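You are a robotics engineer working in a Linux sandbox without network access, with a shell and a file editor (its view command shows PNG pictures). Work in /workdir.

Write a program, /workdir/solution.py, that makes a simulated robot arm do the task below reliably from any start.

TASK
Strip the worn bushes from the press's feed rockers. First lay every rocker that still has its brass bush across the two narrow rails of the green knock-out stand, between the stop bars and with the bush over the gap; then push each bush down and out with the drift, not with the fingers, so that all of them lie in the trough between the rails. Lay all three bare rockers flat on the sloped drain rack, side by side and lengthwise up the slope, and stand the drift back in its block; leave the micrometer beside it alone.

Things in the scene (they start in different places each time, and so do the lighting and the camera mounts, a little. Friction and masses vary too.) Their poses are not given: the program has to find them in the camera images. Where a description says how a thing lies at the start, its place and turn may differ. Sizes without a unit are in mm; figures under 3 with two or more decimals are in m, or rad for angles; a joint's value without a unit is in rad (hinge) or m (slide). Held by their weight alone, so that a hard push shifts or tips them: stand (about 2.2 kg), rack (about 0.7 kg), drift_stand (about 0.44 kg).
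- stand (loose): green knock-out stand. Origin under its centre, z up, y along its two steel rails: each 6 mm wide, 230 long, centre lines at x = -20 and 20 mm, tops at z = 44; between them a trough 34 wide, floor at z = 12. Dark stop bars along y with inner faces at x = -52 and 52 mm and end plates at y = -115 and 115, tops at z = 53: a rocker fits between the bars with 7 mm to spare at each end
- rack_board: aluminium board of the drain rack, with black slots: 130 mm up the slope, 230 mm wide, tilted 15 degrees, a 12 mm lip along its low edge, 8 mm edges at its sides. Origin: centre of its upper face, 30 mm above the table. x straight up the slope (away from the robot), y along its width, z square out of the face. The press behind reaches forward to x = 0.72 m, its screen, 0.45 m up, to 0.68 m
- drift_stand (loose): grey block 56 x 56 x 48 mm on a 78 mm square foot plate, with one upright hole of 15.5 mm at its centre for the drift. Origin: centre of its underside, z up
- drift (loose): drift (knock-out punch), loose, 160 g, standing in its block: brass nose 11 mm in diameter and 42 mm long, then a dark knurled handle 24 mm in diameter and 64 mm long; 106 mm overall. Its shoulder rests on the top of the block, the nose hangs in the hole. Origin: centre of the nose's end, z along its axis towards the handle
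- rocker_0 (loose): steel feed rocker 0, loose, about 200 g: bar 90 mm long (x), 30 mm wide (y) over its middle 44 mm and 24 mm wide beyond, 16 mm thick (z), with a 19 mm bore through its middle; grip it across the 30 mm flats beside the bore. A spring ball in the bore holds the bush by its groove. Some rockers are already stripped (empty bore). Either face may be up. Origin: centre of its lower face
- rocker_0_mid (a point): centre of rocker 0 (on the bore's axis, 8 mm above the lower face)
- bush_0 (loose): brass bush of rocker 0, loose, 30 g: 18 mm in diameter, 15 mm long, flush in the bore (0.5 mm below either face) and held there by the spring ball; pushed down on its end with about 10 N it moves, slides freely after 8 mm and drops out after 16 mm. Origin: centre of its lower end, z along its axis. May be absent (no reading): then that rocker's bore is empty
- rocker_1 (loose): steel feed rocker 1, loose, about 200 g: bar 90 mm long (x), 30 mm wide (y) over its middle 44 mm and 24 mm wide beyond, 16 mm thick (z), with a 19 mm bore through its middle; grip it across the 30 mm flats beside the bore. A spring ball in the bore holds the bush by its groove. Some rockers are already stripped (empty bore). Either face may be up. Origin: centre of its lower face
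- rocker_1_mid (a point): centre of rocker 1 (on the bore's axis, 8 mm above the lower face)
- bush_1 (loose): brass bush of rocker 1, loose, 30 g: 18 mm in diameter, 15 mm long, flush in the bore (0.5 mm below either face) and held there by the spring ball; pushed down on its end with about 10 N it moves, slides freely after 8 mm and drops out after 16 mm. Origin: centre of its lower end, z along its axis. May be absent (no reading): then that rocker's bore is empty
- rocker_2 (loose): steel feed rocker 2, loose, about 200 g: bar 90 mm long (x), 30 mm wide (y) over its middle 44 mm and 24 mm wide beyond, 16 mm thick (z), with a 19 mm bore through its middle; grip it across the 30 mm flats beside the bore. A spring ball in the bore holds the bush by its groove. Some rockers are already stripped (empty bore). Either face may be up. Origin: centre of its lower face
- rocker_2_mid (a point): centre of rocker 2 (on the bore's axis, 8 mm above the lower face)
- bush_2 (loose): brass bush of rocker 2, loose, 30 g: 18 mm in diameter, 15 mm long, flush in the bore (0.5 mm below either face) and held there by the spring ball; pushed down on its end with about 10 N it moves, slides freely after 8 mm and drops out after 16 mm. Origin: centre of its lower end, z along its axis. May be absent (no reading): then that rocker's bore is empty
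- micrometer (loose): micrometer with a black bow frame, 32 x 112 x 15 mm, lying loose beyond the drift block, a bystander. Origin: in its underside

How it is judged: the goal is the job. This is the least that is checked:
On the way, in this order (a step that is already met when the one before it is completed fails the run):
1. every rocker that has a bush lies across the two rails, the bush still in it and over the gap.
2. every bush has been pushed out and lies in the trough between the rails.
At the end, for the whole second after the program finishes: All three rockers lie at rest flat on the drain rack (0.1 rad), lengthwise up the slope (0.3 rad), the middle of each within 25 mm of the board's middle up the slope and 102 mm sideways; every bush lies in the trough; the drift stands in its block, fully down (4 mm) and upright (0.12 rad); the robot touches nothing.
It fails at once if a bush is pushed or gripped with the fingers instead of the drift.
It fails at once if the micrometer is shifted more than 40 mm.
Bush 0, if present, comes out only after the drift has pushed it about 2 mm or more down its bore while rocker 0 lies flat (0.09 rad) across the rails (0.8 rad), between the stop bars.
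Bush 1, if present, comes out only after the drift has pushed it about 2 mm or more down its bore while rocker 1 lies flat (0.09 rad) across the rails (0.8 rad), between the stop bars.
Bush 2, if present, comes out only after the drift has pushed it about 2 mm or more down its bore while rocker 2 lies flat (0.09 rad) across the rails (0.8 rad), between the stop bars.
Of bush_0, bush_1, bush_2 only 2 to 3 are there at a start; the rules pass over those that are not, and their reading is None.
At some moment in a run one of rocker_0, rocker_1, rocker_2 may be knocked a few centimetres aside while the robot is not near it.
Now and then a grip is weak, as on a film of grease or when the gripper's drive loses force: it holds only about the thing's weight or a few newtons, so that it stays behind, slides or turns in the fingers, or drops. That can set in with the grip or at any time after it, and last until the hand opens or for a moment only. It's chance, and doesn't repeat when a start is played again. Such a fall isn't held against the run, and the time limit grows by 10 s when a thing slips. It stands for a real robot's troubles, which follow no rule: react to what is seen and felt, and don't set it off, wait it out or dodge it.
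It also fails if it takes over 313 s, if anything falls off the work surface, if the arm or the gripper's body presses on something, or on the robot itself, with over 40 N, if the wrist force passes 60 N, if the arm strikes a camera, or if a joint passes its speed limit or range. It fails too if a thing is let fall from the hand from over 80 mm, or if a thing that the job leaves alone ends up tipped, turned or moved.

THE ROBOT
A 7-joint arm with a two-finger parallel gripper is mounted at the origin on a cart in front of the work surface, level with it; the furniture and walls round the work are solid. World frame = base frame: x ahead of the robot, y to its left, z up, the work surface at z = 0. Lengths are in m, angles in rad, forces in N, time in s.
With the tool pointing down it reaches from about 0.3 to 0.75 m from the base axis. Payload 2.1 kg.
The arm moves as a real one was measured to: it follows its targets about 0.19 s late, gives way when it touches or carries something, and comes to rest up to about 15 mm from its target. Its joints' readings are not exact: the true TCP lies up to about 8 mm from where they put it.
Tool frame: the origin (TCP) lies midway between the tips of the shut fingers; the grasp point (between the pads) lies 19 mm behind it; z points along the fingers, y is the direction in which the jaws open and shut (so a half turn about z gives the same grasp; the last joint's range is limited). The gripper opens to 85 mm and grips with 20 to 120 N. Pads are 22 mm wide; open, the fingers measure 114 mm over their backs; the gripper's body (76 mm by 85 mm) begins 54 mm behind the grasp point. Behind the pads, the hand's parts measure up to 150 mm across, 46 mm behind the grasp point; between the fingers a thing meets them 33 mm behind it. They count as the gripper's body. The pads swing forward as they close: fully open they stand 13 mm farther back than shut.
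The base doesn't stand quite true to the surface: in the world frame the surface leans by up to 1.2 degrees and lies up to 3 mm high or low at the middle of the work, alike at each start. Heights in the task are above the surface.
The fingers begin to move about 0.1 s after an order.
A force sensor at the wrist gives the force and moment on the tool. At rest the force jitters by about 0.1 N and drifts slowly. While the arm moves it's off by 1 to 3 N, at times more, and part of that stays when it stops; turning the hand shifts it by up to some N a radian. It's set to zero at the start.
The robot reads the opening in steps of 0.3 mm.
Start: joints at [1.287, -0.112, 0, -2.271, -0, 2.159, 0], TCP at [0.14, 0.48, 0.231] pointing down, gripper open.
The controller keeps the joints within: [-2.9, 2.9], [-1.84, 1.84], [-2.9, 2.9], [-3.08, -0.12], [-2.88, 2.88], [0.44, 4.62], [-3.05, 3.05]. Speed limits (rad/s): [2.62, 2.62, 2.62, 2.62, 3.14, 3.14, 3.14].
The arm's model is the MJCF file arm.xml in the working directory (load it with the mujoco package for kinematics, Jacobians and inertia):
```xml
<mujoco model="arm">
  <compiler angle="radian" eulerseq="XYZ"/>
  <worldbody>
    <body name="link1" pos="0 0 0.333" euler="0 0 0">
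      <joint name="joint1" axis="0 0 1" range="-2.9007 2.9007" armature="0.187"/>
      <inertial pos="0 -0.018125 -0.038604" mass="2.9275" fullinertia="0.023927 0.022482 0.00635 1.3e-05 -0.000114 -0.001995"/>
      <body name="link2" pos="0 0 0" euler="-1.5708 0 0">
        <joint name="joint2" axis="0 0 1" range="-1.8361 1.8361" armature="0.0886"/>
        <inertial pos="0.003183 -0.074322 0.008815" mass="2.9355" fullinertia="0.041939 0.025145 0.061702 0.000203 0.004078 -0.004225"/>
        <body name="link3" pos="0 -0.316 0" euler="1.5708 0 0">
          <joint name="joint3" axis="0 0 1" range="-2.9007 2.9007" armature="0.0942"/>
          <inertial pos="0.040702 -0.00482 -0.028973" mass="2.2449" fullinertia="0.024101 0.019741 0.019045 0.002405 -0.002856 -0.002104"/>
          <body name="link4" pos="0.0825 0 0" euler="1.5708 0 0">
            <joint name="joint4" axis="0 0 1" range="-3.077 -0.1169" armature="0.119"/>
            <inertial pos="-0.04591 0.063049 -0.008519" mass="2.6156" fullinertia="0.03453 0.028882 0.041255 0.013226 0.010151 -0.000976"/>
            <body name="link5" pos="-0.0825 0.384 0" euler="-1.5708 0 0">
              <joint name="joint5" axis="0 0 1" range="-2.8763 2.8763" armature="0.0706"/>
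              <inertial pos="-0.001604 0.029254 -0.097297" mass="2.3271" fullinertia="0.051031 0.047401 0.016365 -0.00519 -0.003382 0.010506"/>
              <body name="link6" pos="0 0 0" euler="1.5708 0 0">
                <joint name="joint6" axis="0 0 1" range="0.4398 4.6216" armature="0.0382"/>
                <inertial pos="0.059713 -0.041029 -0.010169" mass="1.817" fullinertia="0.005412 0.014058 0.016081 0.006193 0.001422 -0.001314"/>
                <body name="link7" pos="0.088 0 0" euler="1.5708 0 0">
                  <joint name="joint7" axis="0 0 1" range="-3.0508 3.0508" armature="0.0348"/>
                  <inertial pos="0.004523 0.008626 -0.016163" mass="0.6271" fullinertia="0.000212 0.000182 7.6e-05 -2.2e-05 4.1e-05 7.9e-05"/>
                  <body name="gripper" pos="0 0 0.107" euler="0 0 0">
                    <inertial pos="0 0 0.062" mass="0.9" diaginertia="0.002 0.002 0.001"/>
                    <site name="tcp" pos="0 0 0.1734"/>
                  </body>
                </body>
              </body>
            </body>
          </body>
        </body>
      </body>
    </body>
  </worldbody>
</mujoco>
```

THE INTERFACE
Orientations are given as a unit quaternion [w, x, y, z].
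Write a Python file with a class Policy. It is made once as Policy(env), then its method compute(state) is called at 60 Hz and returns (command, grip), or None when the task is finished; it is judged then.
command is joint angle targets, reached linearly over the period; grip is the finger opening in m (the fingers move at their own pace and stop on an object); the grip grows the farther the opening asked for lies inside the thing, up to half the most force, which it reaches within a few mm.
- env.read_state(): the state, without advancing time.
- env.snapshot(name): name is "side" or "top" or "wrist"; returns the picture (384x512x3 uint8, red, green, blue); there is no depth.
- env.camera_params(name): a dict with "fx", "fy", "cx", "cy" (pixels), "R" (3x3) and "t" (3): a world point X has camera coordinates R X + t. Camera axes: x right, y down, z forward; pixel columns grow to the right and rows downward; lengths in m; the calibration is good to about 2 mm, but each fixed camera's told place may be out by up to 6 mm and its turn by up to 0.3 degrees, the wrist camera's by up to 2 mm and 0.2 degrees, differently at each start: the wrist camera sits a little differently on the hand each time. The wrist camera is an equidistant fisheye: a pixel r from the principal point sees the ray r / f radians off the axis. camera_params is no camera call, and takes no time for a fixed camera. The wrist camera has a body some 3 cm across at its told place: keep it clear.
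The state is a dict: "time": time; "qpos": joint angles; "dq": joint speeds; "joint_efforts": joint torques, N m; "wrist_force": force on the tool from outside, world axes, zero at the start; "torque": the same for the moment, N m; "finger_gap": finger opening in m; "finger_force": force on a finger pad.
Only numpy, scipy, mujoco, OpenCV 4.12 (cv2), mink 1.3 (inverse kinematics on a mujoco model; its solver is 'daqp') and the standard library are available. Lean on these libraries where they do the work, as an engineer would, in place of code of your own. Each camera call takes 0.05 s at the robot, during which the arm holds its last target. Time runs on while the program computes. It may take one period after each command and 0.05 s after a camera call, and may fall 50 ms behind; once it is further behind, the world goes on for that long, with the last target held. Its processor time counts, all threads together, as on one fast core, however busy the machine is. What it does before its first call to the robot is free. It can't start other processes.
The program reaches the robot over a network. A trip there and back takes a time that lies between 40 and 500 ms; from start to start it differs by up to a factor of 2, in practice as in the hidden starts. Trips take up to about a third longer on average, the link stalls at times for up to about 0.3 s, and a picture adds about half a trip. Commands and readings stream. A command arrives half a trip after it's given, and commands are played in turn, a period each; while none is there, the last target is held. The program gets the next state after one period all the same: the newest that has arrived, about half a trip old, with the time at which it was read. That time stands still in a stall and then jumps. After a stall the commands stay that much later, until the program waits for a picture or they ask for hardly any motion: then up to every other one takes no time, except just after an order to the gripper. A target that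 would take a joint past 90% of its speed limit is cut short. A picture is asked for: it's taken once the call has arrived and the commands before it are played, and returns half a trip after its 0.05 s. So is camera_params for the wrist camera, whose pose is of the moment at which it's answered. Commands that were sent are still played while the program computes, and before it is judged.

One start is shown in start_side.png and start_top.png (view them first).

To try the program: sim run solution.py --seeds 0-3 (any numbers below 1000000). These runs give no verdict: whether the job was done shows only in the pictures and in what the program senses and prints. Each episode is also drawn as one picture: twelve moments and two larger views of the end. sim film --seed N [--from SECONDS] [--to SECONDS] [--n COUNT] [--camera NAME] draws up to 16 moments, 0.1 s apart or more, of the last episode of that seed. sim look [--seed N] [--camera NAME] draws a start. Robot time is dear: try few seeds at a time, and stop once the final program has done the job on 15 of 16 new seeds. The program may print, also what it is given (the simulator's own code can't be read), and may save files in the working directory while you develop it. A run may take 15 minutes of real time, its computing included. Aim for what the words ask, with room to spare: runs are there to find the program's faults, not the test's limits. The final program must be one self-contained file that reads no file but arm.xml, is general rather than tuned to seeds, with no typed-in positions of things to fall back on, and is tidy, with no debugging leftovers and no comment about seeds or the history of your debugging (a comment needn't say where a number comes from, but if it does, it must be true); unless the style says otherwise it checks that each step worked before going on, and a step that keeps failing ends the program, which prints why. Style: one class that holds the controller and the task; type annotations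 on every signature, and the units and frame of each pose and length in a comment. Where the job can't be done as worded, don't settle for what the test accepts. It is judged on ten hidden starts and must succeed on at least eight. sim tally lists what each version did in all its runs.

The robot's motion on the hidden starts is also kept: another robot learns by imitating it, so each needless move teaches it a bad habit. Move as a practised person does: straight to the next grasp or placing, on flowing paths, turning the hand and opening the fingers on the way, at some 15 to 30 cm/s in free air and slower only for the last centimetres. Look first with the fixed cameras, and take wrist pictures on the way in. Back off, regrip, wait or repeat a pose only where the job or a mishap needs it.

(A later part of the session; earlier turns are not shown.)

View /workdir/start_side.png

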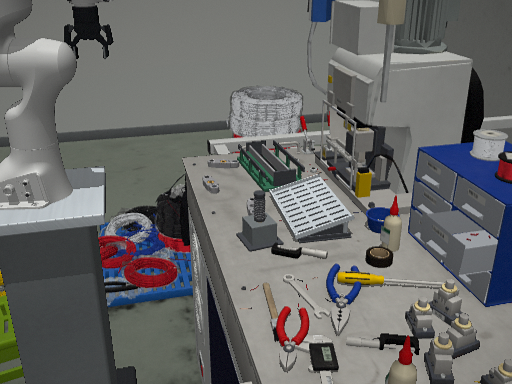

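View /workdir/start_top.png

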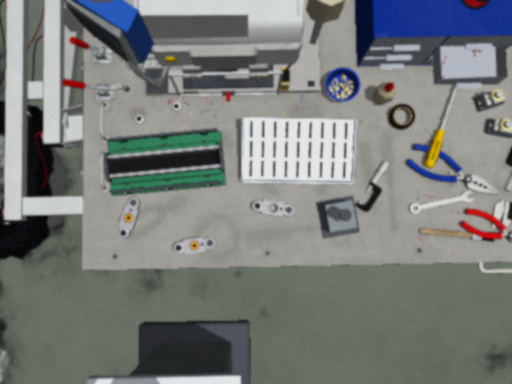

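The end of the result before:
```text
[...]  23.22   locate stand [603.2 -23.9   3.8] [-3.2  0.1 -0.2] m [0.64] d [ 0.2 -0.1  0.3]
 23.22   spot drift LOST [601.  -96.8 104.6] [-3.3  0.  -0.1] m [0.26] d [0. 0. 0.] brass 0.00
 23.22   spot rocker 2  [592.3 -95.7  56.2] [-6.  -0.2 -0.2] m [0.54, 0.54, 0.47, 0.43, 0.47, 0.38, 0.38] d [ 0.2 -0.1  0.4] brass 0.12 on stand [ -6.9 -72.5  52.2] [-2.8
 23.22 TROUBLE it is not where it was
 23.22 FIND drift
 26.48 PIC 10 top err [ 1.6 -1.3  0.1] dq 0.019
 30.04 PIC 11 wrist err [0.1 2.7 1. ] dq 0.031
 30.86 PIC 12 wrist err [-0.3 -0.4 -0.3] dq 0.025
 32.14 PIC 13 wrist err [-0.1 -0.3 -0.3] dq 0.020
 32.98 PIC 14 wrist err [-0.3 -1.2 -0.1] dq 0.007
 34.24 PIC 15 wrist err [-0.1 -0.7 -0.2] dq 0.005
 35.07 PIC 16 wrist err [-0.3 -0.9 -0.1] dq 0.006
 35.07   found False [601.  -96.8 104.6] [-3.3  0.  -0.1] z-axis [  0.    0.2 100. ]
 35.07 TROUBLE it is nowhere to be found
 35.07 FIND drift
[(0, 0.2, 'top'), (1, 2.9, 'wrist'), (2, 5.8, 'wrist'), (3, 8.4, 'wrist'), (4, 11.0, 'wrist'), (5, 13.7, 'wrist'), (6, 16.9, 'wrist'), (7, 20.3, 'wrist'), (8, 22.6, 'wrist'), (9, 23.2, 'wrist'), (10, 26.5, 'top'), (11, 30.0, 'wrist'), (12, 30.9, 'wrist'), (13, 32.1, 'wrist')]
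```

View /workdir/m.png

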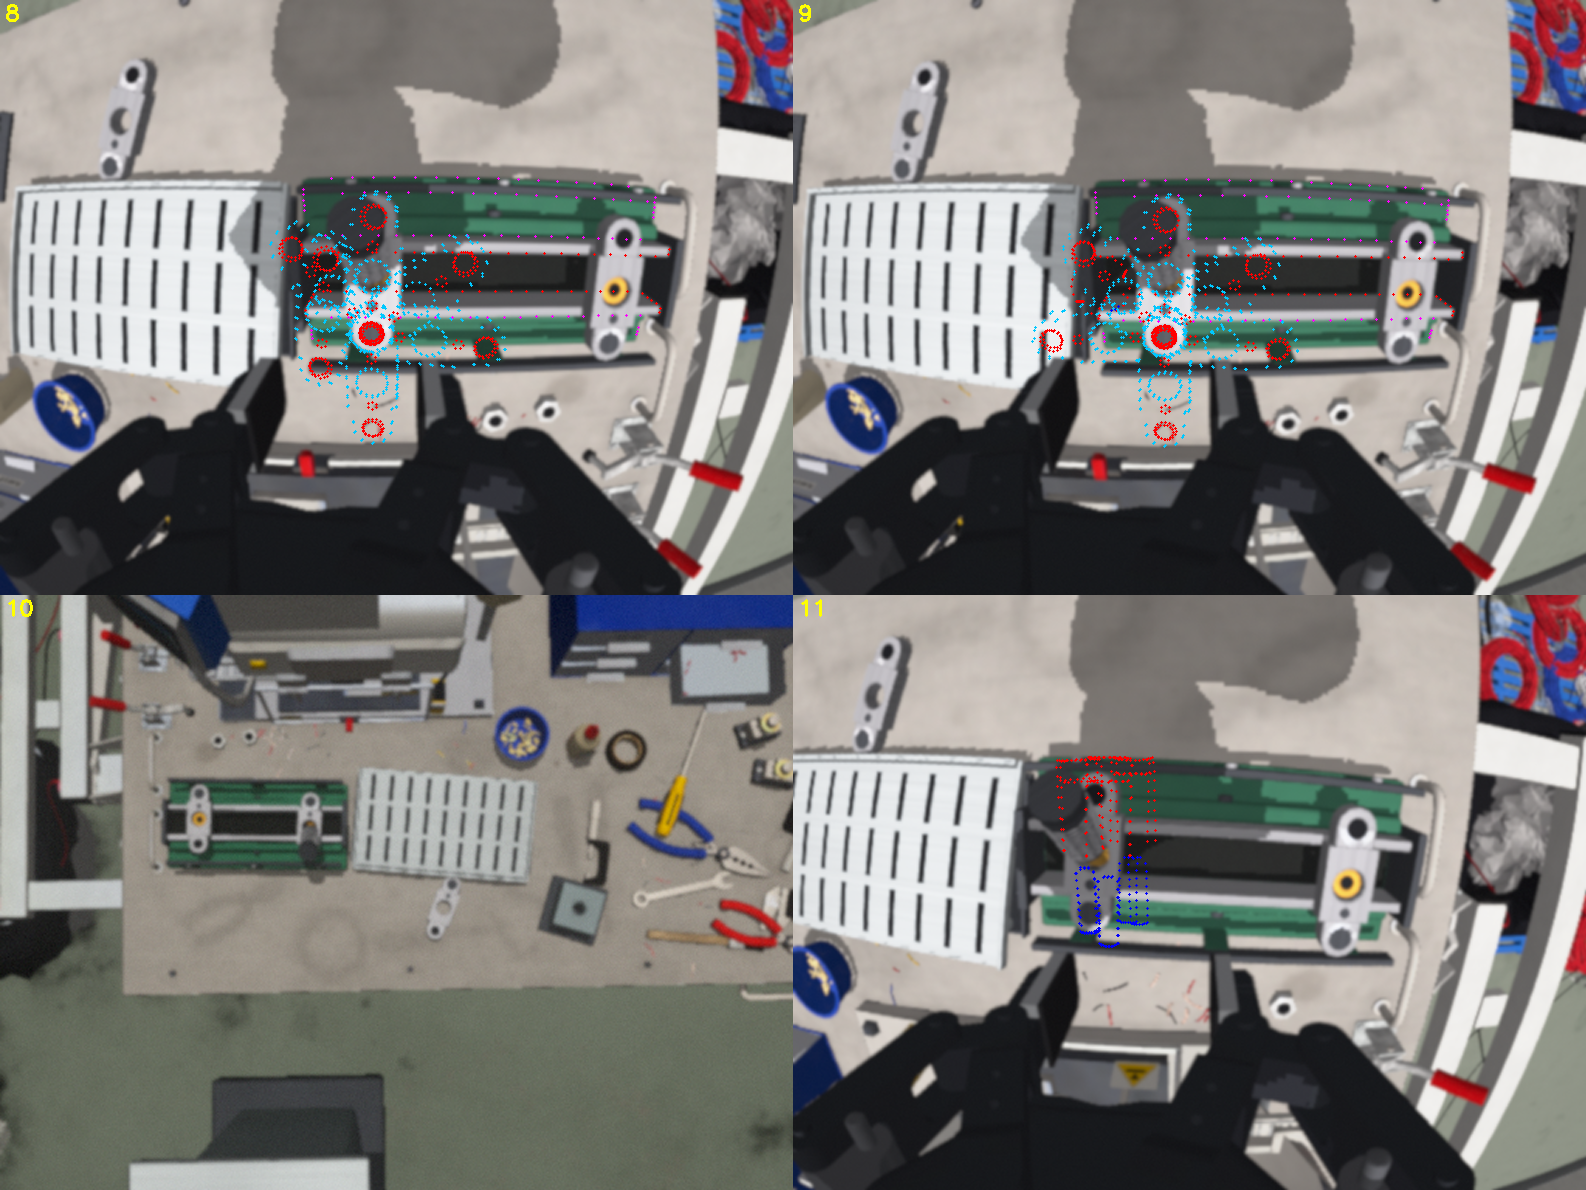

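```bash
cd /workdir; export OMP_NUM_THREADS=1; cat > dev/hole.py <<'E'
import sys,pickle,glob,numpy as np
np.set_printoptions(suppress=True,precision=1,sign=' ',floatmode='fixed')
for f in sys.argv[1:]:
    D=pickle.load(open(f,'rb')); L=D['L']; h=[x['held']=='drift' for x in L]
    on=[i for i in range(1,len(L)) if h[i] and not h[i-1]]; off=[i for i in range(1,len(L)) if h[i-1] and not h[i]]
    for a,b in zip(on,off):
        ps=[i for i,p in enumerate(D['P']) if a<p['k']<b]
        if len(ps)<2 or ps[-1]+1>=len(D['P']): continue
        k=D['P'][ps[-1]]['k']; j=next((j for j in range(k,b) if L[j]['hand'][2,3]<L[a]['hand'][2,3]+.045),b-1)
        B0=D['P'][ps[0]]['world']['block'][0]; B1=D['P'][ps[-1]+1]['world']['block'][0]; I=D['P'][ps[-1]+1]['in_hand']; I0=D['P'][ps[0]]['in_hand']
        print(f[-12:],'at top - grasp',(L[j]['hand']-L[a]['hand'])[:2,3]*1e3,'release - grasp',(L[b]['hand']-L[a]['hand'])[:3,3]*1e3,'block d',(B1-B0)[:3,3]*1e3,'nose d',((I-I0)@[0,0,-.074,1])[:3]*1e3,'tilt',np.degrees(B1[:2,2]))
E
python dev/hole.py old/v2_1068.pkl old/b/*.pkl old/c/*.pkl old/d/run1693.pkl old/d/run0790.pkl; M=.5 python dev/pics.py 1693 8,12 5 170,150,330,310
```

View /workdir/m.png

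```text
/v2_1068.pkl at top - grasp [ 0.8  3.2] release - grasp [ 0.6  2.6 -0.2] block d [ 0.3  0.3 -0.3] nose d [ 0.9 -2.4  0.6] tilt [ 0.1  0.2]
/run0030.pkl at top - grasp [-0.1  3.4] release - grasp [ 0.6  2.4  0.1] block d [ 0.2  0.3  0.0] nose d [ 0.7 -2.5 -0.9] tilt [ 0.0  0.1]
/run0269.pkl at top - grasp [ 0.3  2.1] release - grasp [ 0.7  1.5  0.9] block d [ 0.9  0.9 -0.8] nose d [ 1.3 -0.7 -0.5] tilt [ 0.2  0.4]
/run1701.pkl at top - grasp [-0.1  0.7] release - grasp [ 0.2  0.1  0.1] block d [ 0.2 -0.1 -1.2] nose d [ 1.1 -0.7 -0.9] tilt [ 0.2  0.3]
/run8753.pkl at top - grasp [-0.6  2.1] release - grasp [-0.3  1.4 -0.1] block d [-0.2 -0.0  0.3] nose d [ 1.1 -1.3 -0.1] tilt [ 0.1  0.3]
/run2303.pkl at top - grasp [-2.0 -1.6] release - grasp [ 1.5 -1.9 -0.0] block d [-1.8 -2.4 -0.6] nose d [ 0.7 -0.4 -0.8] tilt [ 0.1  0.3]
/run2386.pkl at top - grasp [-0.5  0.9] release - grasp [-0.2  0.5  0.1] block d [-0.2  0.1  0.1] nose d [ 0.9 -0.2 -1.1] tilt [ 0.2  0.2]
/run1693.pkl at top - grasp [-2.6  0.3] release - grasp [ 1.2  0.2  0.1] block d [-2.3 -2.7 -0.2] nose d [ 1.0 -3.0 -0.5] tilt [ 0.1  0.2]
/run0790.pkl at top - grasp [-0.4  2.6] release - grasp [ 0.3  1.7  0.2] block d [ 0.9  0.9  0.1] nose d [ 1.7 -1.2  2.3] tilt [ 0.2  0.4]
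```

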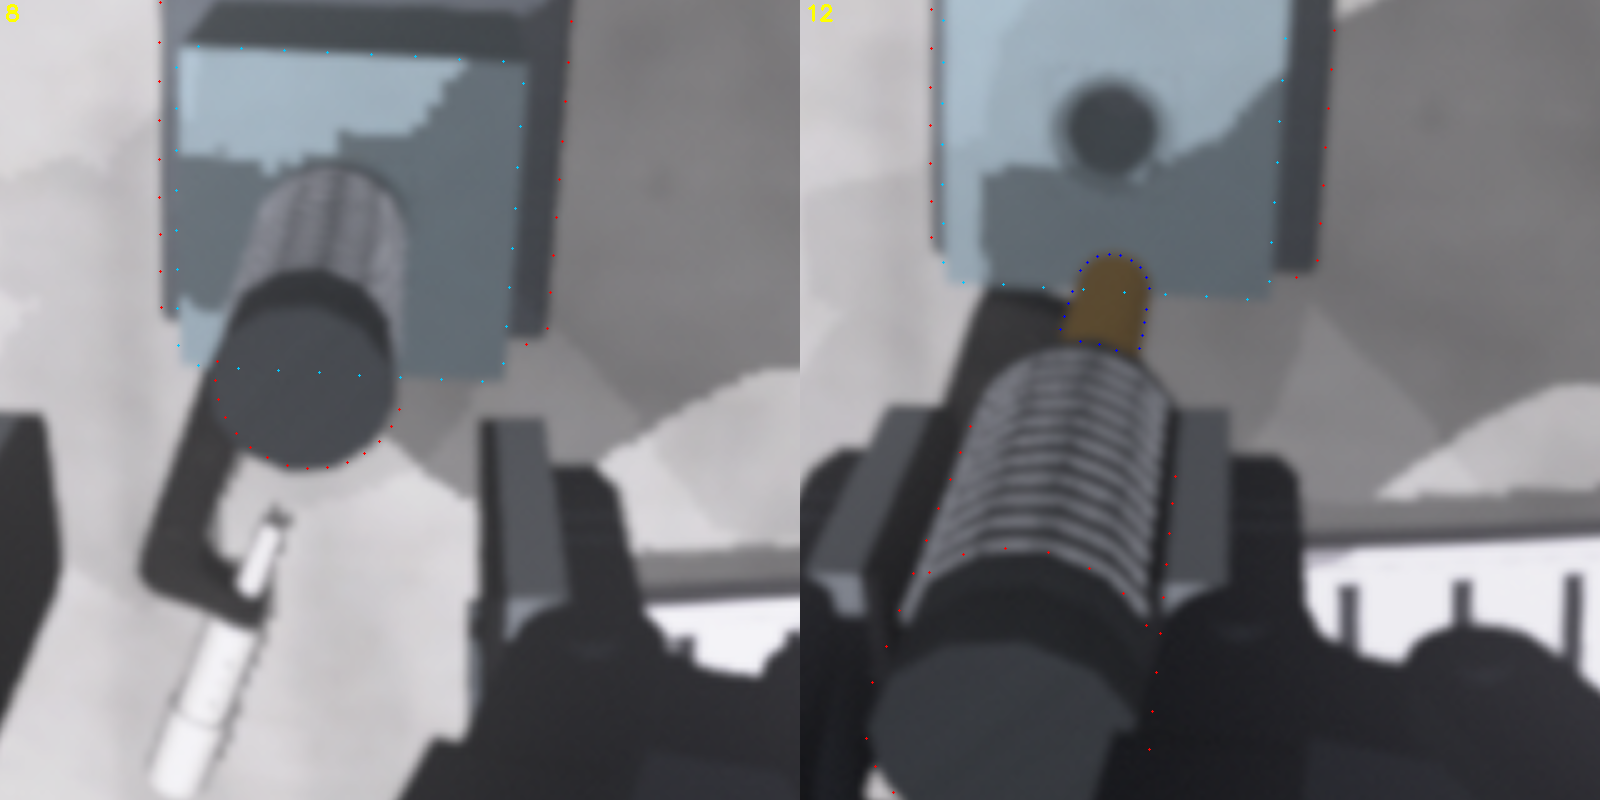

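```bash
cd /workdir; export OMP_NUM_THREADS=1; cat > dev/pt.py <<'E'
import sys,pickle,glob,numpy as np
np.set_printoptions(suppress=True,precision=1,sign=' ',floatmode='fixed')
for f in sys.argv[1:]:
    D=pickle.load(open(f,'rb')); L=D['L']
    for i,p in enumerate(D['P']):
        k=p['k']
        if p['cam']!='wrist' or k+6>=len(L): continue
        H=p['view']['hand'][:3,3]; t=p['st']['time']
        print(i,p['held'],*[f"{L[j]['st']['time']-t:.2f} {(L[j]['hand'][:3,3]-H)*1e3}" for j in (k-4,k-1,k+5)],f"dq {abs(p['st']['dq']).max():.3f}")
E
python dev/pt.py old/d/run1693.pkl old/c/run2303.pkl
```

```text
1 None -0.24 [-9.3  9.2  4.6] -0.19 [-4.0  3.6  2.0] 0.08 [-0.2  0.5  0.0] dq 0.019
2 rocker 1 -0.43 [-52.1  29.9  -0.1] -0.33 [-28.4  16.4  -0.1] 0.08 [-0.1 -0.0 -0.0] dq 0.018
3 None -0.51 [57.2 51.9 -1.6] -0.43 [42.1 37.9 -1.4] 0.07 [ 0.2  1.4 -0.0] dq 0.204
4 rocker 2 -0.49 [-70.4   7.9   0.9] -0.42 [-52.0   5.7   0.3] 0.08 [-0.1 -0.2 -0.1] dq 0.227
5 None -0.28 [  6.8  10.3   0.1] -0.22 [ 1.9  2.7  0.1] 0.08 [-0.1 -0.1 -0.0] dq 0.003
6 rocker 3 -0.26 [ -7.4 -17.3   0.1] -0.19 [-2.5 -6.0  0.2] 0.21 [-0.1 -0.4 -0.0] dq 0.013
7 None -0.24 [  4.8  13.5   0.2] -0.19 [ 1.8  5.5  0.2] 0.08 [ 0.5  0.5 -0.0] dq 0.021
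8 None -0.26 [ 1.8 19.5 -1.0] -0.22 [ 0.9 10.5 -0.5] 0.07 [-0.0 -0.0 -0.0] dq 0.004
9 drift -0.43 [-27.1 -56.4  -1.0] -0.38 [-22.1 -46.1  -0.7] 0.07 [-0.1 -0.5 -0.0] dq 0.014
10 drift -0.31 [  1.9 -31.4  -4.5] -0.27 [  1.8 -22.1  -1.8] 0.07 [-0.2 -0.2 -0.1] dq 0.009
11 drift -0.26 [  1.3 -16.4  -1.2] -0.20 [ 0.6 -6.0 -0.1] 0.08 [-0.0 -0.1 -0.0] dq 0.007
12 drift -0.48 [12.9 46.5 -2.8] -0.48 [12.9 46.5 -2.8] 0.08 [-1.1 -1.0 -0.3] dq 0.039
13 None -0.48 [-10.3 -21.6  49.8] -0.43 [ -6.3 -11.2  47.1] 0.18 [ 0.1  0.2  0.0] dq 0.002
14 rocker 2 -0.33 [  6.9  18.8   8.9] -0.24 [ 0.3  0.8  5.4] 0.07 [ 0.6  1.6 -0.1] dq 0.075
15 None -0.26 [ -1.6 -15.0   0.1] -0.22 [-0.8 -7.6  0.2] 0.16 [-0.0  0.0  0.0] dq 0.003
16 None -0.28 [ 1.2 -0.6 -0.2] -0.23 [ 0.5 -0.3 -0.1] 0.08 [ 0.0 -0.0  0.0] dq 0.001
17 rocker 1 -0.25 [ 0.5  6.6  7.8] -0.20 [-0.1  1.0  5.0] 0.07 [ 0.3  0.2  0.2] dq 0.012
18 None -0.25 [ -1.4 -20.5   0.2] -0.21 [ -0.8 -11.7   0.4] 0.10 [-0.1  0.0 -0.2] dq 0.004
19 rocker 3 -0.61 [-1.2 56.8 12.2] -0.38 [-5.1  1.5  7.8] 0.09 [-0.7 -1.3  0.1] dq 0.021
1 None -0.27 [-12.0  15.3   5.7] -0.22 [-6.0  7.4  3.0] 0.15 [-0.0  0.7  0.0] dq 0.022
2 None -0.29 [-0.2  0.1  0.2] -0.24 [-0.0  0.3  0.2] 0.15 [ 0.0 -0.6 -0.0] dq 0.209
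3 rocker 3 -0.35 [-21.9   2.4  -0.9] -0.30 [-14.5   1.7  -0.6] 0.08 [-0.1  0.3 -0.2] dq 0.301
4 None -0.24 [ 5.7  9.9 -0.0] -0.19 [ 2.0  3.4  0.0] 0.07 [ 0.1  0.4 -0.0] dq 0.015
5 rocker 1 -0.43 [-37.6 -49.9  -0.4] -0.38 [-29.3 -39.1  -0.1] 0.15 [-0.1 -0.3 -0.0] dq 0.016
6 None -0.58 [19.0 42.5 -0.2] -0.58 [19.0 42.5 -0.2] 0.08 [-0.9 -1.0  0.0] dq 0.016
7 drift -0.25 [ -8.2 -14.4   0.0] -0.19 [-3.1 -5.3  0.2] 0.08 [-0.2 -0.7 -0.0] dq 0.019
8 drift -0.33 [  1.5 -33.2  -3.1] -0.28 [  1.2 -22.4  -1.3] 0.07 [ 0.0 -0.1  0.2] dq 0.008
9 drift -0.43 [18.9 47.3 -2.7] -0.38 [18.2 44.1 -2.6] 0.07 [-0.9 -1.0 -0.2] dq 0.040
10 None -0.36 [-3.8 -3.5 42.2] -0.32 [-1.8 -0.2 34.8] 0.17 [ 0.1  0.2  0.0] dq 0.016
11 None -0.43 [-0.3  1.3 -0.7] -0.39 [-0.2  1.0 -0.5] 0.22 [ 0.2  0.3 -0.3] dq 0.355
12 rocker 1 -0.24 [ 2.6  5.2  6.4] -0.19 [ 0.5  0.9  3.7] 0.08 [ 0.0 -0.0 -0.0] dq 0.010
13 None -0.38 [ -6.9 -47.2  -2.5] -0.32 [ -6.2 -36.7  -2.7] 0.09 [ 0.0  0.9 -0.0] dq 0.025
14 rocker 3 -0.25 [ 1.0  5.8  6.6] -0.20 [ 0.1  0.8  4.0] 0.08 [ 0.3  0.2  0.2] dq 0.008
15 None -0.25 [ 6.4 -9.4 -0.7] -0.20 [ 2.7 -4.2 -0.5] 0.08 [ 0.0  0.1  0.0] dq 0.008
16 None -0.24 [ 8.4 -9.0 -0.5] -0.18 [ 2.9 -3.5 -0.5] 0.08 [ 0.0  0.0  0.0] dq 0.005
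17 rocker 2 -0.38 [-11.9  33.7   9.6] -0.33 [-6.7 22.8  9.8] 0.07 [ 1.0  1.6 -0.2] dq 0.221
18 None -0.32 [ 1.0 -0.3 -2.3] -0.27 [ 0.6 -0.3 -1.4] 0.17 [ 0.1  0.1 -0.0] dq 0.001
19 None -0.26 [-0.1 -2.7  6.6] -0.21 [-0.2 -1.1  2.9] 0.13 [ 0.0 -0.0  0.0] dq 0.002
20 rocker 1 -0.50 [  5.0 -11.4  14.8] -0.31 [-0.1 -1.6  7.3] 0.09 [ 0.0  0.0  0.0] dq 0.016
```

```bash
cd /workdir; export OMP_NUM_THREADS=1; PYTHONPATH=dev python - <<'E'
from ed import *
between("    def look(self","    def develop(",'''    def look(self, camera: str) -> View:
        """Take a picture; a wrist picture is taken again if the arm turns out not to have come to rest."""
        for _ in range(3):
            image = self.env.snapshot(camera)
            self.state = self.env.read_state()
            self.planned.extend([self.planned[-1]] * int((0.05 + self.trip) / DT))
            if camera != "wrist" or np.all(abs(self.state["dq"]) < STILL):
                break
        return self.develop(image, camera)

''')
rep("BLEND = 22 ","STILL = np.array([0.03] * 4 + [0.06, 0.06, 0.25])  # rad/s: joint speeds that do not spoil a picture\nBLEND = 22 ")
rep("        return (yield from self.rest(BLEND, until))\n","        return (yield from self.rest(BLEND + 6 * (self.held is self.drift), until))  # the drift needs a steady aim\n")
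rep('''        slants = [attitude]
        if thing is self.drift:  # it may lean
            leans = itertools.product(np.arange(-2, 3) * 0.17, repeat=2) if self.tilt(attitude) < 0.2 else [(0, 0)]
            slants, spread[3:5] = [attitude @ self.pose(pitch=pitch, roll=roll) for pitch, roll in leans], (0.1, 0.1)
''','''        if thing is self.drift:
            spread[3:5] = 0.1, 0.1
''')
rep("[yaw @ slant for yaw in self.yaws(-turn, turn, 0.07) for slant in slants]","[yaw @ attitude for yaw in self.yaws(-turn, turn, 0.07)]")
between("        if flat and match < 0.58:","        in_sight, full =",'''        if flat and match < 0.58:  # if a part of it matches, it can only have swung about that part
            wider = [hit for hit in candidates(0.08, 1.54, 6) if not found or gap(hit[0], pose) < 0.015]
            other = max(wider or [(plane, 0.0)], key=lambda hit: hit[1])
            if other[1] > (0.58 if found else match):
                (pose, match), found = other, other[1] > 0.58
''')
between("        spine = np.outer(","        # The farther from",'''        others = [other.pose for other in self.rockers
                  if flat and other is not thing and other is not self.held and not other.lost]

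        def gap(one: Array, other: Array) -> float:
            spine = np.outer(np.linspace(-0.033, 0.033, 7), (1, 0, 0))
            return cdist(self.apply(one, spine), self.apply(other, spine)).min()

        def candidates(reach: float, turn: float, count: int) -> list[tuple[Array, float]]:
            attitudes = [yaw @ attitude for yaw in self.yaws(-turn, turn, 0.07)]
            fits = [self.fit_thing([view], thing, rough, spread)
                    for rough, _ in self.search(view, thing.shape, plane, reach, attitudes, count)]
            return [hit for hit in fits if all(gap(hit[0], other) > 0.009 for other in others)]

''')
between("        if self.weakens():  # the drift would stay",'        self.touching = False\n        return "the bush did not','''        leave = 0.008
        if self.weakens():  # the drift would stay behind, so grip it anew while the bore holds it up
            self.drift.pose, leave = self.hand() @ self.in_hand, 0.03
            yield from self.grip(self.drift, self.grasp)
        yield from self.move(above_bore(leave), NEAR)
''')
rep('''        if thing is self.drift:  # the pads centre it and square its axis
            x, _, z = self.in_hand[:3, 3]
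            self.in_hand = self.pose((x, 0, z), pitch=np.arctan2(self.in_hand[0, 2], self.in_hand[2, 2]))
''','''        self.in_hand[1, 3] = 0  # the pads centre it, and they square the drift's axis
        if thing is self.drift:
            self.in_hand = self.pose(self.in_hand[:3, 3], pitch=np.arctan2(self.in_hand[0, 2], self.in_hand[2, 2]))
''')
rep('''        if match > 0.35:
            self.in_hand = np.linalg.inv(view.hand) @ pose
''','''        if match > 0.35:
            self.in_hand = np.linalg.inv(view.hand) @ pose
        if match > 0.5 and not self.weak:  # it is centred between the pads, so any offset is the camera's own
            self.mount = self.mount @ self.pose((0, self.in_hand[1, 3], 0))
            self.in_hand[1, 3], view.to_camera = 0, self.mount @ np.linalg.inv(view.hand)
''')
save()
m=open('dev/mk.py').read().replace("    def develop(s,im,c):","    def look(s,c):\n        t=s.state['time']; v=super().look(c); s.E[-1]+=f\" took {s.state['time']-t:.2f}\"; return v\n    def develop(s,im,c):").replace("was {show(g)}\")","was {show(g)} mount {s.mount[:3,3]*1000}\")").replace("view=v,held","mount=s.mount.copy(),view=v,held")
open('dev/mk.py','w').write(m)
E
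sed -i 's/^    P.stand_at_first=D/    P.mount=p.get("mount",D["mount"]); P.stand_at_first=D/' dev/replay2.py; python dev/mk.py; python dev/replay2.py old/d/run1693.pkl 2,9,13 | cut -c1-200;  python dev/replay2.py old/v2_1068.pkl 17 | cut -c1-200;  python dev/replay2.py old/c/run2386.pkl 16 | cut -c1-200; python dev/mock.py "(3,)" | tail -1
sed -i 's/    def release(s,o):/    def grip(s,t,g):/; s/s.fake=False; yield from super().release(o)/s.fake=False; return (yield from super().grip(t,g))/; s/s.sc=i;/s.sc=0 if i==0 else -1;/' dev/inj3.py;  python dev/mk.py dev/inj3.py; rm -rf data/run* data/slot*; time sim run dev/run.py --seeds 18-20
```

```text
PIC 2 rocker 1
  5.60   in_hand True [-3.3  0.   3.3] [-0.1  0.1  0. ] m 0.62 was [-2.4  0.6  3.4] [-0.   0.1  0. ] mount [-20.1  31.2 159.6]
  5.60   locate stand [600.8 -17.3   5. ] [ 3.  -0.1 -0. ] m [0.7, 0.5, 0.7] d [ 3.2 -5.6  5. ]
PIC 9 drift
 27.09   in_hand True [ 0.1  0.  15.1] [ 0.  -0.6 -0.1] m 0.62 was [ 0.1  0.  15.2] [ 0. -0.  0.] mount [-19.7  31.2 159.6]
 27.09   locate stand [605.5 -20.7   3.3] [ 2.8 -0.3 -0.2] m [0.55] d [ 2.5  0.9 -0.6]
 27.09   spot rocker 1  [603.3  50.6  54.9] [ 2.9  0.  -0.2] m [0.84] d [ 2.6  0.8 -0.9] brass 1.00 on stand [ 1.5 71.1 51.8] [ 0.1  0.3 -0. ]
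 27.09   spot rocker 2  [610.  -93.6  55.6] [ 2.7 -0.2 -0.2] m [0.75] d [ 2.5  1.1 -0.6] brass 1.00 on stand [  1.2 -73.3  52. ] [-0.   0.1  0. ]
 27.09   spot rocker 3  [606.9 -21.7  55.4] [ 2.7 -0.2 -0.2] m [0.82] d [ 4.1 -0.3 -0.6] brass 1.00 on stand [ 1.6 -1.3 52. ] [-0.1  0.1  0. ]
PIC 13 None
 40.58   locate stand [605.4 -21.7   3.8] [ 2.7 -0.4 -0.3] m [0.52, 0.52, 0.41, 0.34] d [ 2.8  0.2 -1. ]
 40.58   spot rocker 1  [609.2  33.5  55.4] [15.6 -0.3 -0.4] m [0.82] d [  8.7 -15.8  -1.1] brass 0.08 on stand [ 6.8 54.7 51.8] [12.9  0.1  0.1]
 40.58   spot rocker 2  [609.6 -94.6  56.4] [ 2.8 -0.4 -0.3] m [0.76] d [ 2.6  0.5 -0.7] brass 0.21 on stand [  1.1 -73.3  52.2] [ 0. -0. -0.]
 40.58   spot rocker 3  [606.6 -22.9  55.9] [ 2.6 -0.3 -0.3] m [0.47, 0.76, 0.82, 0.42, 0.48, 0.36, 0.47] d [ 2.6  0.3 -0.8] brass 0.17 on stand [ 1.5 -1.5 52.1] [-0.1  0.1  0. ]
3 time 41.8 max joint speed 1.11 []
seed 18: ran (46.23 s, 0.79 s of it while the program computed)
  peaks (forces smoothed over 0.04 s; joint_speed as a share of its limit): {'wrist_N': 6.49, 'joint_speed': 0.46}
  printed:
    scenario 0
    Done: the bushes are in the trough, the rockers on the rack and the drift in its block.
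    log 2445 wall 239
seed 19: ran (54.1 s, 0.75 s of it while the program computed)
  peaks (forces smoothed over 0.04 s; joint_speed as a share of its limit): {'wrist_N': 5.49, 'joint_speed': 0.39}
  printed:
    scenario 1
    Done: the bushes are in the trough, the rockers on the rack and the drift in its block.
    log 1568 wall 270
seed 20: ran (48.18 s, 0.37 s of it while the program computed)
  peaks (forces smoothed over 0.04 s; joint_speed as a share of its limit): {'wrist_N': 5.69, 'joint_speed': 0.36}
  printed:
    scenario 2
    Done: the bushes are in the trough, the rockers on the rack and the drift in its block.
    log 9335 wall 221
seed 18 drawn, picture: /workdir/pics/film_30_18.png
seed 19 drawn, picture: /workdir/pics/film_30_19.png
seed 20 drawn, picture: /workdir/pics/film_30_20.png
3 run
Traceback (most recent call last):
  File "/workdir/dev/replay2.py", line 6, in <module>
    for i in ids:
             ^^^
TypeError: 'int' object is not iterable
Traceback (most recent call last):
  File "/workdir/dev/replay2.py", line 6, in <module>
    for i in ids:
             ^^^
TypeError: 'int' object is not iterable

real	5m0.952s
user	0m0.052s
sys	0m0.021s
```

```bash
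cd /workdir; export OMP_NUM_THREADS=1; mkdir -p old/e; cp data/run* old/e; python dev/replay2.py old/v2_1068.pkl 17, | cut -c1-200;  python dev/replay2.py old/c/run2386.pkl 16, | cut -c1-200; python dev/hole.py old/e/*.pkl; grep -ah "PIC" data/run*.txt | awk '{print $(NF-2),$NF}' | sort -k2 | tr '\n' ';'; echo; grep -a "touch\|grip" data/run1568.txt data/run9335.txt | cut -c13-130; grep -a -A8 "grip drift" data/run2445.txt | grep -av "spot\|cpu" | cut -c1-150; T=$(grep -a "grip drift" data/run2445.txt | sed -n 2p | awk '{print $1}'); python dev/tr.py 2445 $(python -c "print($T-.9,$T+.5)") 3 | cut -c1-100
```

```text
PIC 17 rocker 1
 45.47   in_hand True [-0.7  0.   3.6] [-0.   0.1  0. ] m 0.61 was [-0.5 -0.1  4.2] [0.  0.1 0. ] mount [-19.4  31.2 159.6]
 45.47   locate rack [605.8 -21.7  34.3] [  1.6 -15.    0.2] m [0.67] d [-1.5  1.6 -0.3]
 45.47   spot rocker 2  [586.2 -89.4  36.5] [-178.8   14.7   -0.3] m [0.8] d [-1.8  1.9 -0.3] brass 0.00 on rack [-20.2 -67.1   7.9] [-0.4  0.3 -0. ]
 45.47   spot rocker 3  [555.1  21.4  29.5] [ 88.8  -1.2 -15. ] m [0.4, 0.8, 0.76, 0.41, 0.48, 0.43, 0.44] d [-40.4  45.1 -10.3] brass 0.00 on rack [-49.   44.6   7.9] [87.  -0.2 -0. ]
PIC 16 rocker 2
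 54.68   in_hand True [-1.2  0.   3.6] [-0.1  0.1 -0. ] m 0.62 was [-0.8  0.2  3.8] [-0.   0.1  0. ] mount [-17.2  31.2 159.6]
 54.68   locate rack [ 584.7 -282.9   35.4] [ -6.5 -14.9  -0.2] m [0.57] d [ 1.3 -0.8 -0.5]
 54.68   spot rocker 1  [ 571.7 -206.1   37.6] [176.9  14.4   1. ] m [0.79] d [ 1.6  1.  -0.5] brass 0.00 on rack [-20.2  74.8   7.9] [3.2 0.4 0. ]
 54.68   spot rocker 3  [ 565.6 -241.9   37.2] [ 15.1 -13.7  -5.5] m [0.44, 0.78, 0.79, 0.49, 0.43, 0.41, 0.4] d [-4.2 38.7 -3.2] brass 0.00 on rack [-22.3  38.6   8. ] [20.9  0.2  0. ]
/run1568.pkl at top - grasp [ 0.2  1.4] release - grasp [ 0.5  0.7 -0.1] block d [ 0.7  0.7 -0.7] nose d [ 1.0 -0.0 -0.2] tilt [ 0.2  0.4]
/run2445.pkl at top - grasp [ 1.9  0.2] release - grasp [  2.0   0.0  15.0] block d [ 0.0 -0.3 -0.6] nose d [ -2.6  -0.1 -14.5] tilt [ 0.1  0.3]
/run9335.pkl at top - grasp [-0.4  0.8] release - grasp [ 0.2  0.4  0.1] block d [ 0.0  0.4 -0.9] nose d [ 0.7 -0.0 -1.6] tilt [ 0.1  0.2]
0.006 0.12;0.001 0.14;0.042 0.14;0.008 0.15;0.013 0.15;0.014 0.15;0.018 0.15;0.017 0.16;0.026 0.16;0.002 0.17;0.003 0.17;0.004 0.17;0.009 0.17;0.009 0.17;0.017 0.17;0.000 0.18;0.003 0.18;0.009 0.18;0.010 0.18;0.012 0.18;0.014 0.18;0.031 0.18;0.001 0.19;0.002 0.19;0.006 0.20;0.013 0.20;0.028 0.20;0.013 0.22;0.003 0.23;0.004 0.23;0.004 0.23;0.017 0.23;0.001 0.24;0.014 0.24;0.030 0.24;0.027 0.25;0.001 0.27;0.006 0.27;0.019 0.27;0.006 0.28;0.014 0.28;0.009 0.29;0.012 0.30;0.007 0.32;0.016 0.32;0.002 0.33;0.015 0.33;0.005 0.35;0.015 0.37;0.026 0.37;0.019 0.38;0.022 0.43;0.022 0.45;0.017 0.52;
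.txt:  4.70 grip rocker 1 True gap 28.4 ff 53 F [-1.  -0.1  4.3] err [ 1.9 -0.5  1.5]
.txt:  6.93 touch -0.5 F [-3.9  0.1 11.4] err [-0.  -0.8 -0.5]
.txt:  9.79 grip rocker 3 True gap 28.9 ff 44 F [-0.7  0.3  1.6] err [ 1.4 -0.5  1.4]
.txt: 12.09 touch 0.5 F [-1.1  0.6  2.9] err [ 0.1 -0.3  0.5]
.txt: 15.19 grip rocker 2 True gap 28.9 ff 39 F [-3.2  2.2 10.2] err [ 0.6 -0.7  1.4]
.txt: 18.30 touch 0.9 F [-0.6 -0.1  1.4] err [ 0.3 -0.1  0.9]
.txt: 22.04 grip drift True gap 22.5 ff 59 F [ 0.5 -0.1 -0.5] err [0.3 0.  0.7]
.txt: 33.72 touch 0.5 F [-2.2  2.3 11.5] err [ 0.1 -0.1  0.5]
.txt: 37.33 grip rocker 3 True gap 28.9 ff 45 F [-1.  -0.1  3.9] err [ 0.2 -0.2  0.8]
.txt: 39.58 touch -0.7 F [-1.8  0.4  2.1] err [ 0.7 -0.4 -0.5]
.txt: 42.29 grip rocker 2 True gap 28.9 ff 46 F [-1.4  0.4  5. ] err [0.4 0.1 0.3]
.txt: 45.02 touch -0.5 F [-5.3  2.9 10.2] err [-0.2  0.1 -0.6]
.txt: 48.12 grip rocker 1 True gap 28.9 ff 40 F [-0.8 -0.5  4.5] err [ 0.6 -0.1  0.4]
.txt: 51.32 touch 0.2 F [-5.3  3.4  9.7] err [-0.9  0.5  0. ]
.txt:  4.88 grip rocker 2 True gap 28.6 ff 43 F [ 0.7 -0.4  1.9] err [ 0.9 -1.2  1.7]
.txt:  7.26 touch 1.6 F [-3.7  0.5 15.3] err [-0.9 -0.2  1.6]
.txt: 10.48 grip rocker 1 True gap 28.6 ff 43 F [ 0.8 -0.4  1.3] err [ 0.3 -0.6  1.1]
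.txt: 13.30 touch 0.2 F [-1.  -0.1  6.3] err [ 0.  -0.1  0.2]
.txt: 17.14 grip drift True gap 22.8 ff 60 F [-0.2  0.9  5.7] err [0.1 0.  0.5]
.txt: 26.48 touch -0.6 F [-0.8  1.8  9.6] err [ 0.1 -0.  -0.6]
.txt: 30.32 grip rocker 2 True gap 28.4 ff 60 F [ 0.1 -0.2  2.5] err [ 0.7 -0.1  2. ]
.txt: 32.62 touch -0.3 F [-1.8  0.9  5.1] err [-0.2 -0.2 -0.4]
.txt: 35.30 grip rocker 1 True gap 28.9 ff 40 F [ 0.1 -0.2  4.1] err [0.4 0.  0.2]
.txt: 38.11 touch -0.4 F [-8.2  4.1 18.2] err [-0.4 -0.  -0.5]
.txt: 41.94 grip rocker 3 True gap 28.6 ff 42 F [ 0.6 -1.   2. ] err [ 1.2 -0.2  1.3]
.txt: 45.63 touch 0.4 F [-2.   1.1  4. ] err [-1.3  0.7  0.1]
 16.68 grip drift True gap 22.8 ff 60 F [-0.7  0.9  5.4] err [ 0.3 -0.1  0.1]
 18.72 PIC 6 wrist err [-0.2 -0.2 -0. ] dq 0.006 took 0.27
 18.72   in_hand True [-0.4  0.  13.8] [ 0.  -0.5 -0. ] m 0.77 was [-0.3  0.  14.9] [0. 0. 0.] mount [-18.1  31.2 159.6]
 18.72   locate stand [597.9 -39.4   3.9] [ 0.7  0.  -0.2] m [0.64] d [ 2.6 -1.2 -0.9]
 19.91 grip drift True gap 22.8 ff 59 F [ 0.4 -0.1 -1.6] err [ 0.1 -0.3  0.9]
 20.99 PIC 7 wrist err [ 0.  -0.1 -0.5] dq 0.006 took 0.20
 20.99   in_hand True [-1.4  0.  -0.7] [-0.   1.6  0. ] m 0.72 was [-0.1  0.  18.4] [ 0.  -0.6  0. ] mount [-18.3  31.2 159.6]
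 20.99   locate stand [597.2 -38.8   4.4] [ 0.7 -0.  -0.2] m [0.66] d [-0.7  0.6  0.6]
 24.23 PIC 8 wrist err [-0.2  0.6  0.1] dq 0.008 took 0.15
 24.23   in_hand True [-2.   0.   0.4] [-0.   0.7 -0.1] m 0.79 was [-1.4  0.  -0.7] [-0.   1.6  0. ] mount [-17.9  31.2 159.6]
19.06 [ 600.1 -114.3  136.8] [ 598.0 -129.0  149.4] F [ 0.5 -1.3 -0.7] gap 22.8 ask 15 ff 58.7 br 1.
19.10 [ 600.3 -112.7  133.2] [ 598.5 -125.6  147.2] F [ 1.0 -0.7 -1.0] gap 22.8 ask 15 ff 5.0 br 1.6
19.17 [ 600.3 -112.2  129.7] [ 599.3 -119.3  142.4] F [ 1.0  0.3 -1.0] gap 22.8 ask 15 ff 5.0 br 1.6
19.21 [ 600.3 -112.2  126.6] [ 599.8 -115.8  139.1] F [ 0.6  1.4 -1.9] gap 22.8 ask 15 ff 5.0 br 1.6
19.27 [ 600.3 -112.2  123.7] [ 600.2 -112.7  134.5] F [ 1.2  1.1 -2.0] gap 22.8 ask 15 ff 5.0 br 1.6
19.32 [ 600.3 -112.2  121.2] [ 600.3 -111.7  130.8] F [ 1.2  0.4 -2.0] gap 22.8 ask 15 ff 5.0 br 1.6
19.36 [ 600.3 -112.2  119.0] [ 600.4 -111.7  128.0] F [ 0.6  0.1 -1.9] gap 22.8 ask 15 ff 5.0 br 1.6
19.42 [ 600.3 -112.2  116.8] [ 600.3 -112.0  124.5] F [ 0.4 -0.1 -1.7] gap 22.8 ask 15 ff 5.0 br 1.6
19.46 [ 600.3 -112.2  114.6] [ 600.3 -112.3  122.3] F [ 0.8 -0.0 -1.6] gap 22.8 ask 15 ff 5.0 br 1.6
19.52 [ 600.3 -112.2  112.5] [ 600.4 -112.5  119.8] F [ 0.7  0.0 -0.8] gap 22.8 ask 15 ff 5.0 br 1.6
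19.56 [ 600.3 -112.2  110.4] [ 600.5 -112.6  118.4] F [ 0.6 -0.5 -0.3] gap 22.8 ask 15 ff 5.0 br 1.6
19.61 [ 600.3 -112.2  108.7] [ 600.6 -112.6  116.9] F [ 0.1 -0.3 -0.2] gap 22.8 ask 15 ff 5.0 br 1.6
19.67 [ 600.3 -112.2  107.4] [ 600.7 -112.7  115.1] F [ 0.1 -0.2 -1.0] gap 22.8 ask 15 ff 5.0 br 1.6
19.71 [ 600.3 -112.2  106.7] [ 600.7 -112.7  113.6] F [ 0.5 -0.0 -1.2] gap 22.8 ask 15 ff 5.0 br 1.6
19.76 [ 600.3 -112.2  106.4] [ 600.7 -112.6  111.5] F [ 0.6 -0.3 -1.4] gap 22.8 ask 27 ff 58.7 br 1.
19.81 [ 600.3 -112.2  106.4] [ 600.5 -112.6  109.6] F [ 0.4  0.2 -1.8] gap 22.8 ask 25 ff 58.7 br 1.
19.87 [ 600.3 -112.2  106.4] [ 600.4 -112.6  107.9] F [ 0.2  0.1 -1.5] gap 22.8 ask 23 ff 58.7 br 1.
19.91 [ 600.3 -112.2  106.4] [ 600.4 -112.6  107.2] F [ 0.4 -0.1 -1.6] gap 22.8 ask 15 ff 58.7 br 1.
19.97 [ 600.3 -112.2  106.5] [ 600.5 -112.6  106.8] F [ 0.6  0.2  0.0] gap 26.5 ask 15 ff 0.0 br 1.6
20.02 [ 600.3 -112.2  107.5] [ 600.8 -112.6  106.9] F [ 0.7  0.3  0.4] gap 24.9 ask 15 ff 0.0 br 1.6
20.07 [ 600.3 -112.2  110.1] [ 600.8 -112.7  106.8] F [ 0.7 -0.1 -1.3] gap 23.1 ask 15 ff 27.0 br 1.
20.11 [ 600.3 -112.2  114.6] [ 600.8 -112.7  106.8] F [ 0.6  0.1 -1.5] gap 22.3 ask 15 ff 59.2 br 1.
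20.16 [ 600.2 -112.2  120.8] [ 600.8 -112.7  107.0] F [ 0.4 -0.1 -2.0] gap 22.3 ask 15 ff 59.2 br 1.
20.21 [ 600.2 -112.1  128.0] [ 600.8 -112.7  108.1] F [ 0.4 -0.1 -2.9] gap 22.3 ask 15 ff 59.2 br 1.
20.26 [ 600.0 -111.5  135.2] [ 600.6 -112.7  111.3] F [ 0.3  0.3 -3.1] gap 22.3 ask 15 ff 59.2 br 1.
20.32 [ 599.4 -109.2  141.3] [ 600.6 -112.6  117.7] F [ 1.0 -0.3 -3.1] gap 22.3 ask 15 ff 59.2 br 1.
20.35 [ 598.1 -104.3  145.5] [ 600.7 -112.6  122.4] F [ 1.4 -0.1 -2.3] gap 22.5 ask 15 ff 54.0 br 1.
20.41 [596.4 -97.2 147.5] [ 601.0 -112.4  131.6] F [ 1.0  0.3 -1.1] gap 23.1 ask 15 ff 32.8 br 1.6 c
```

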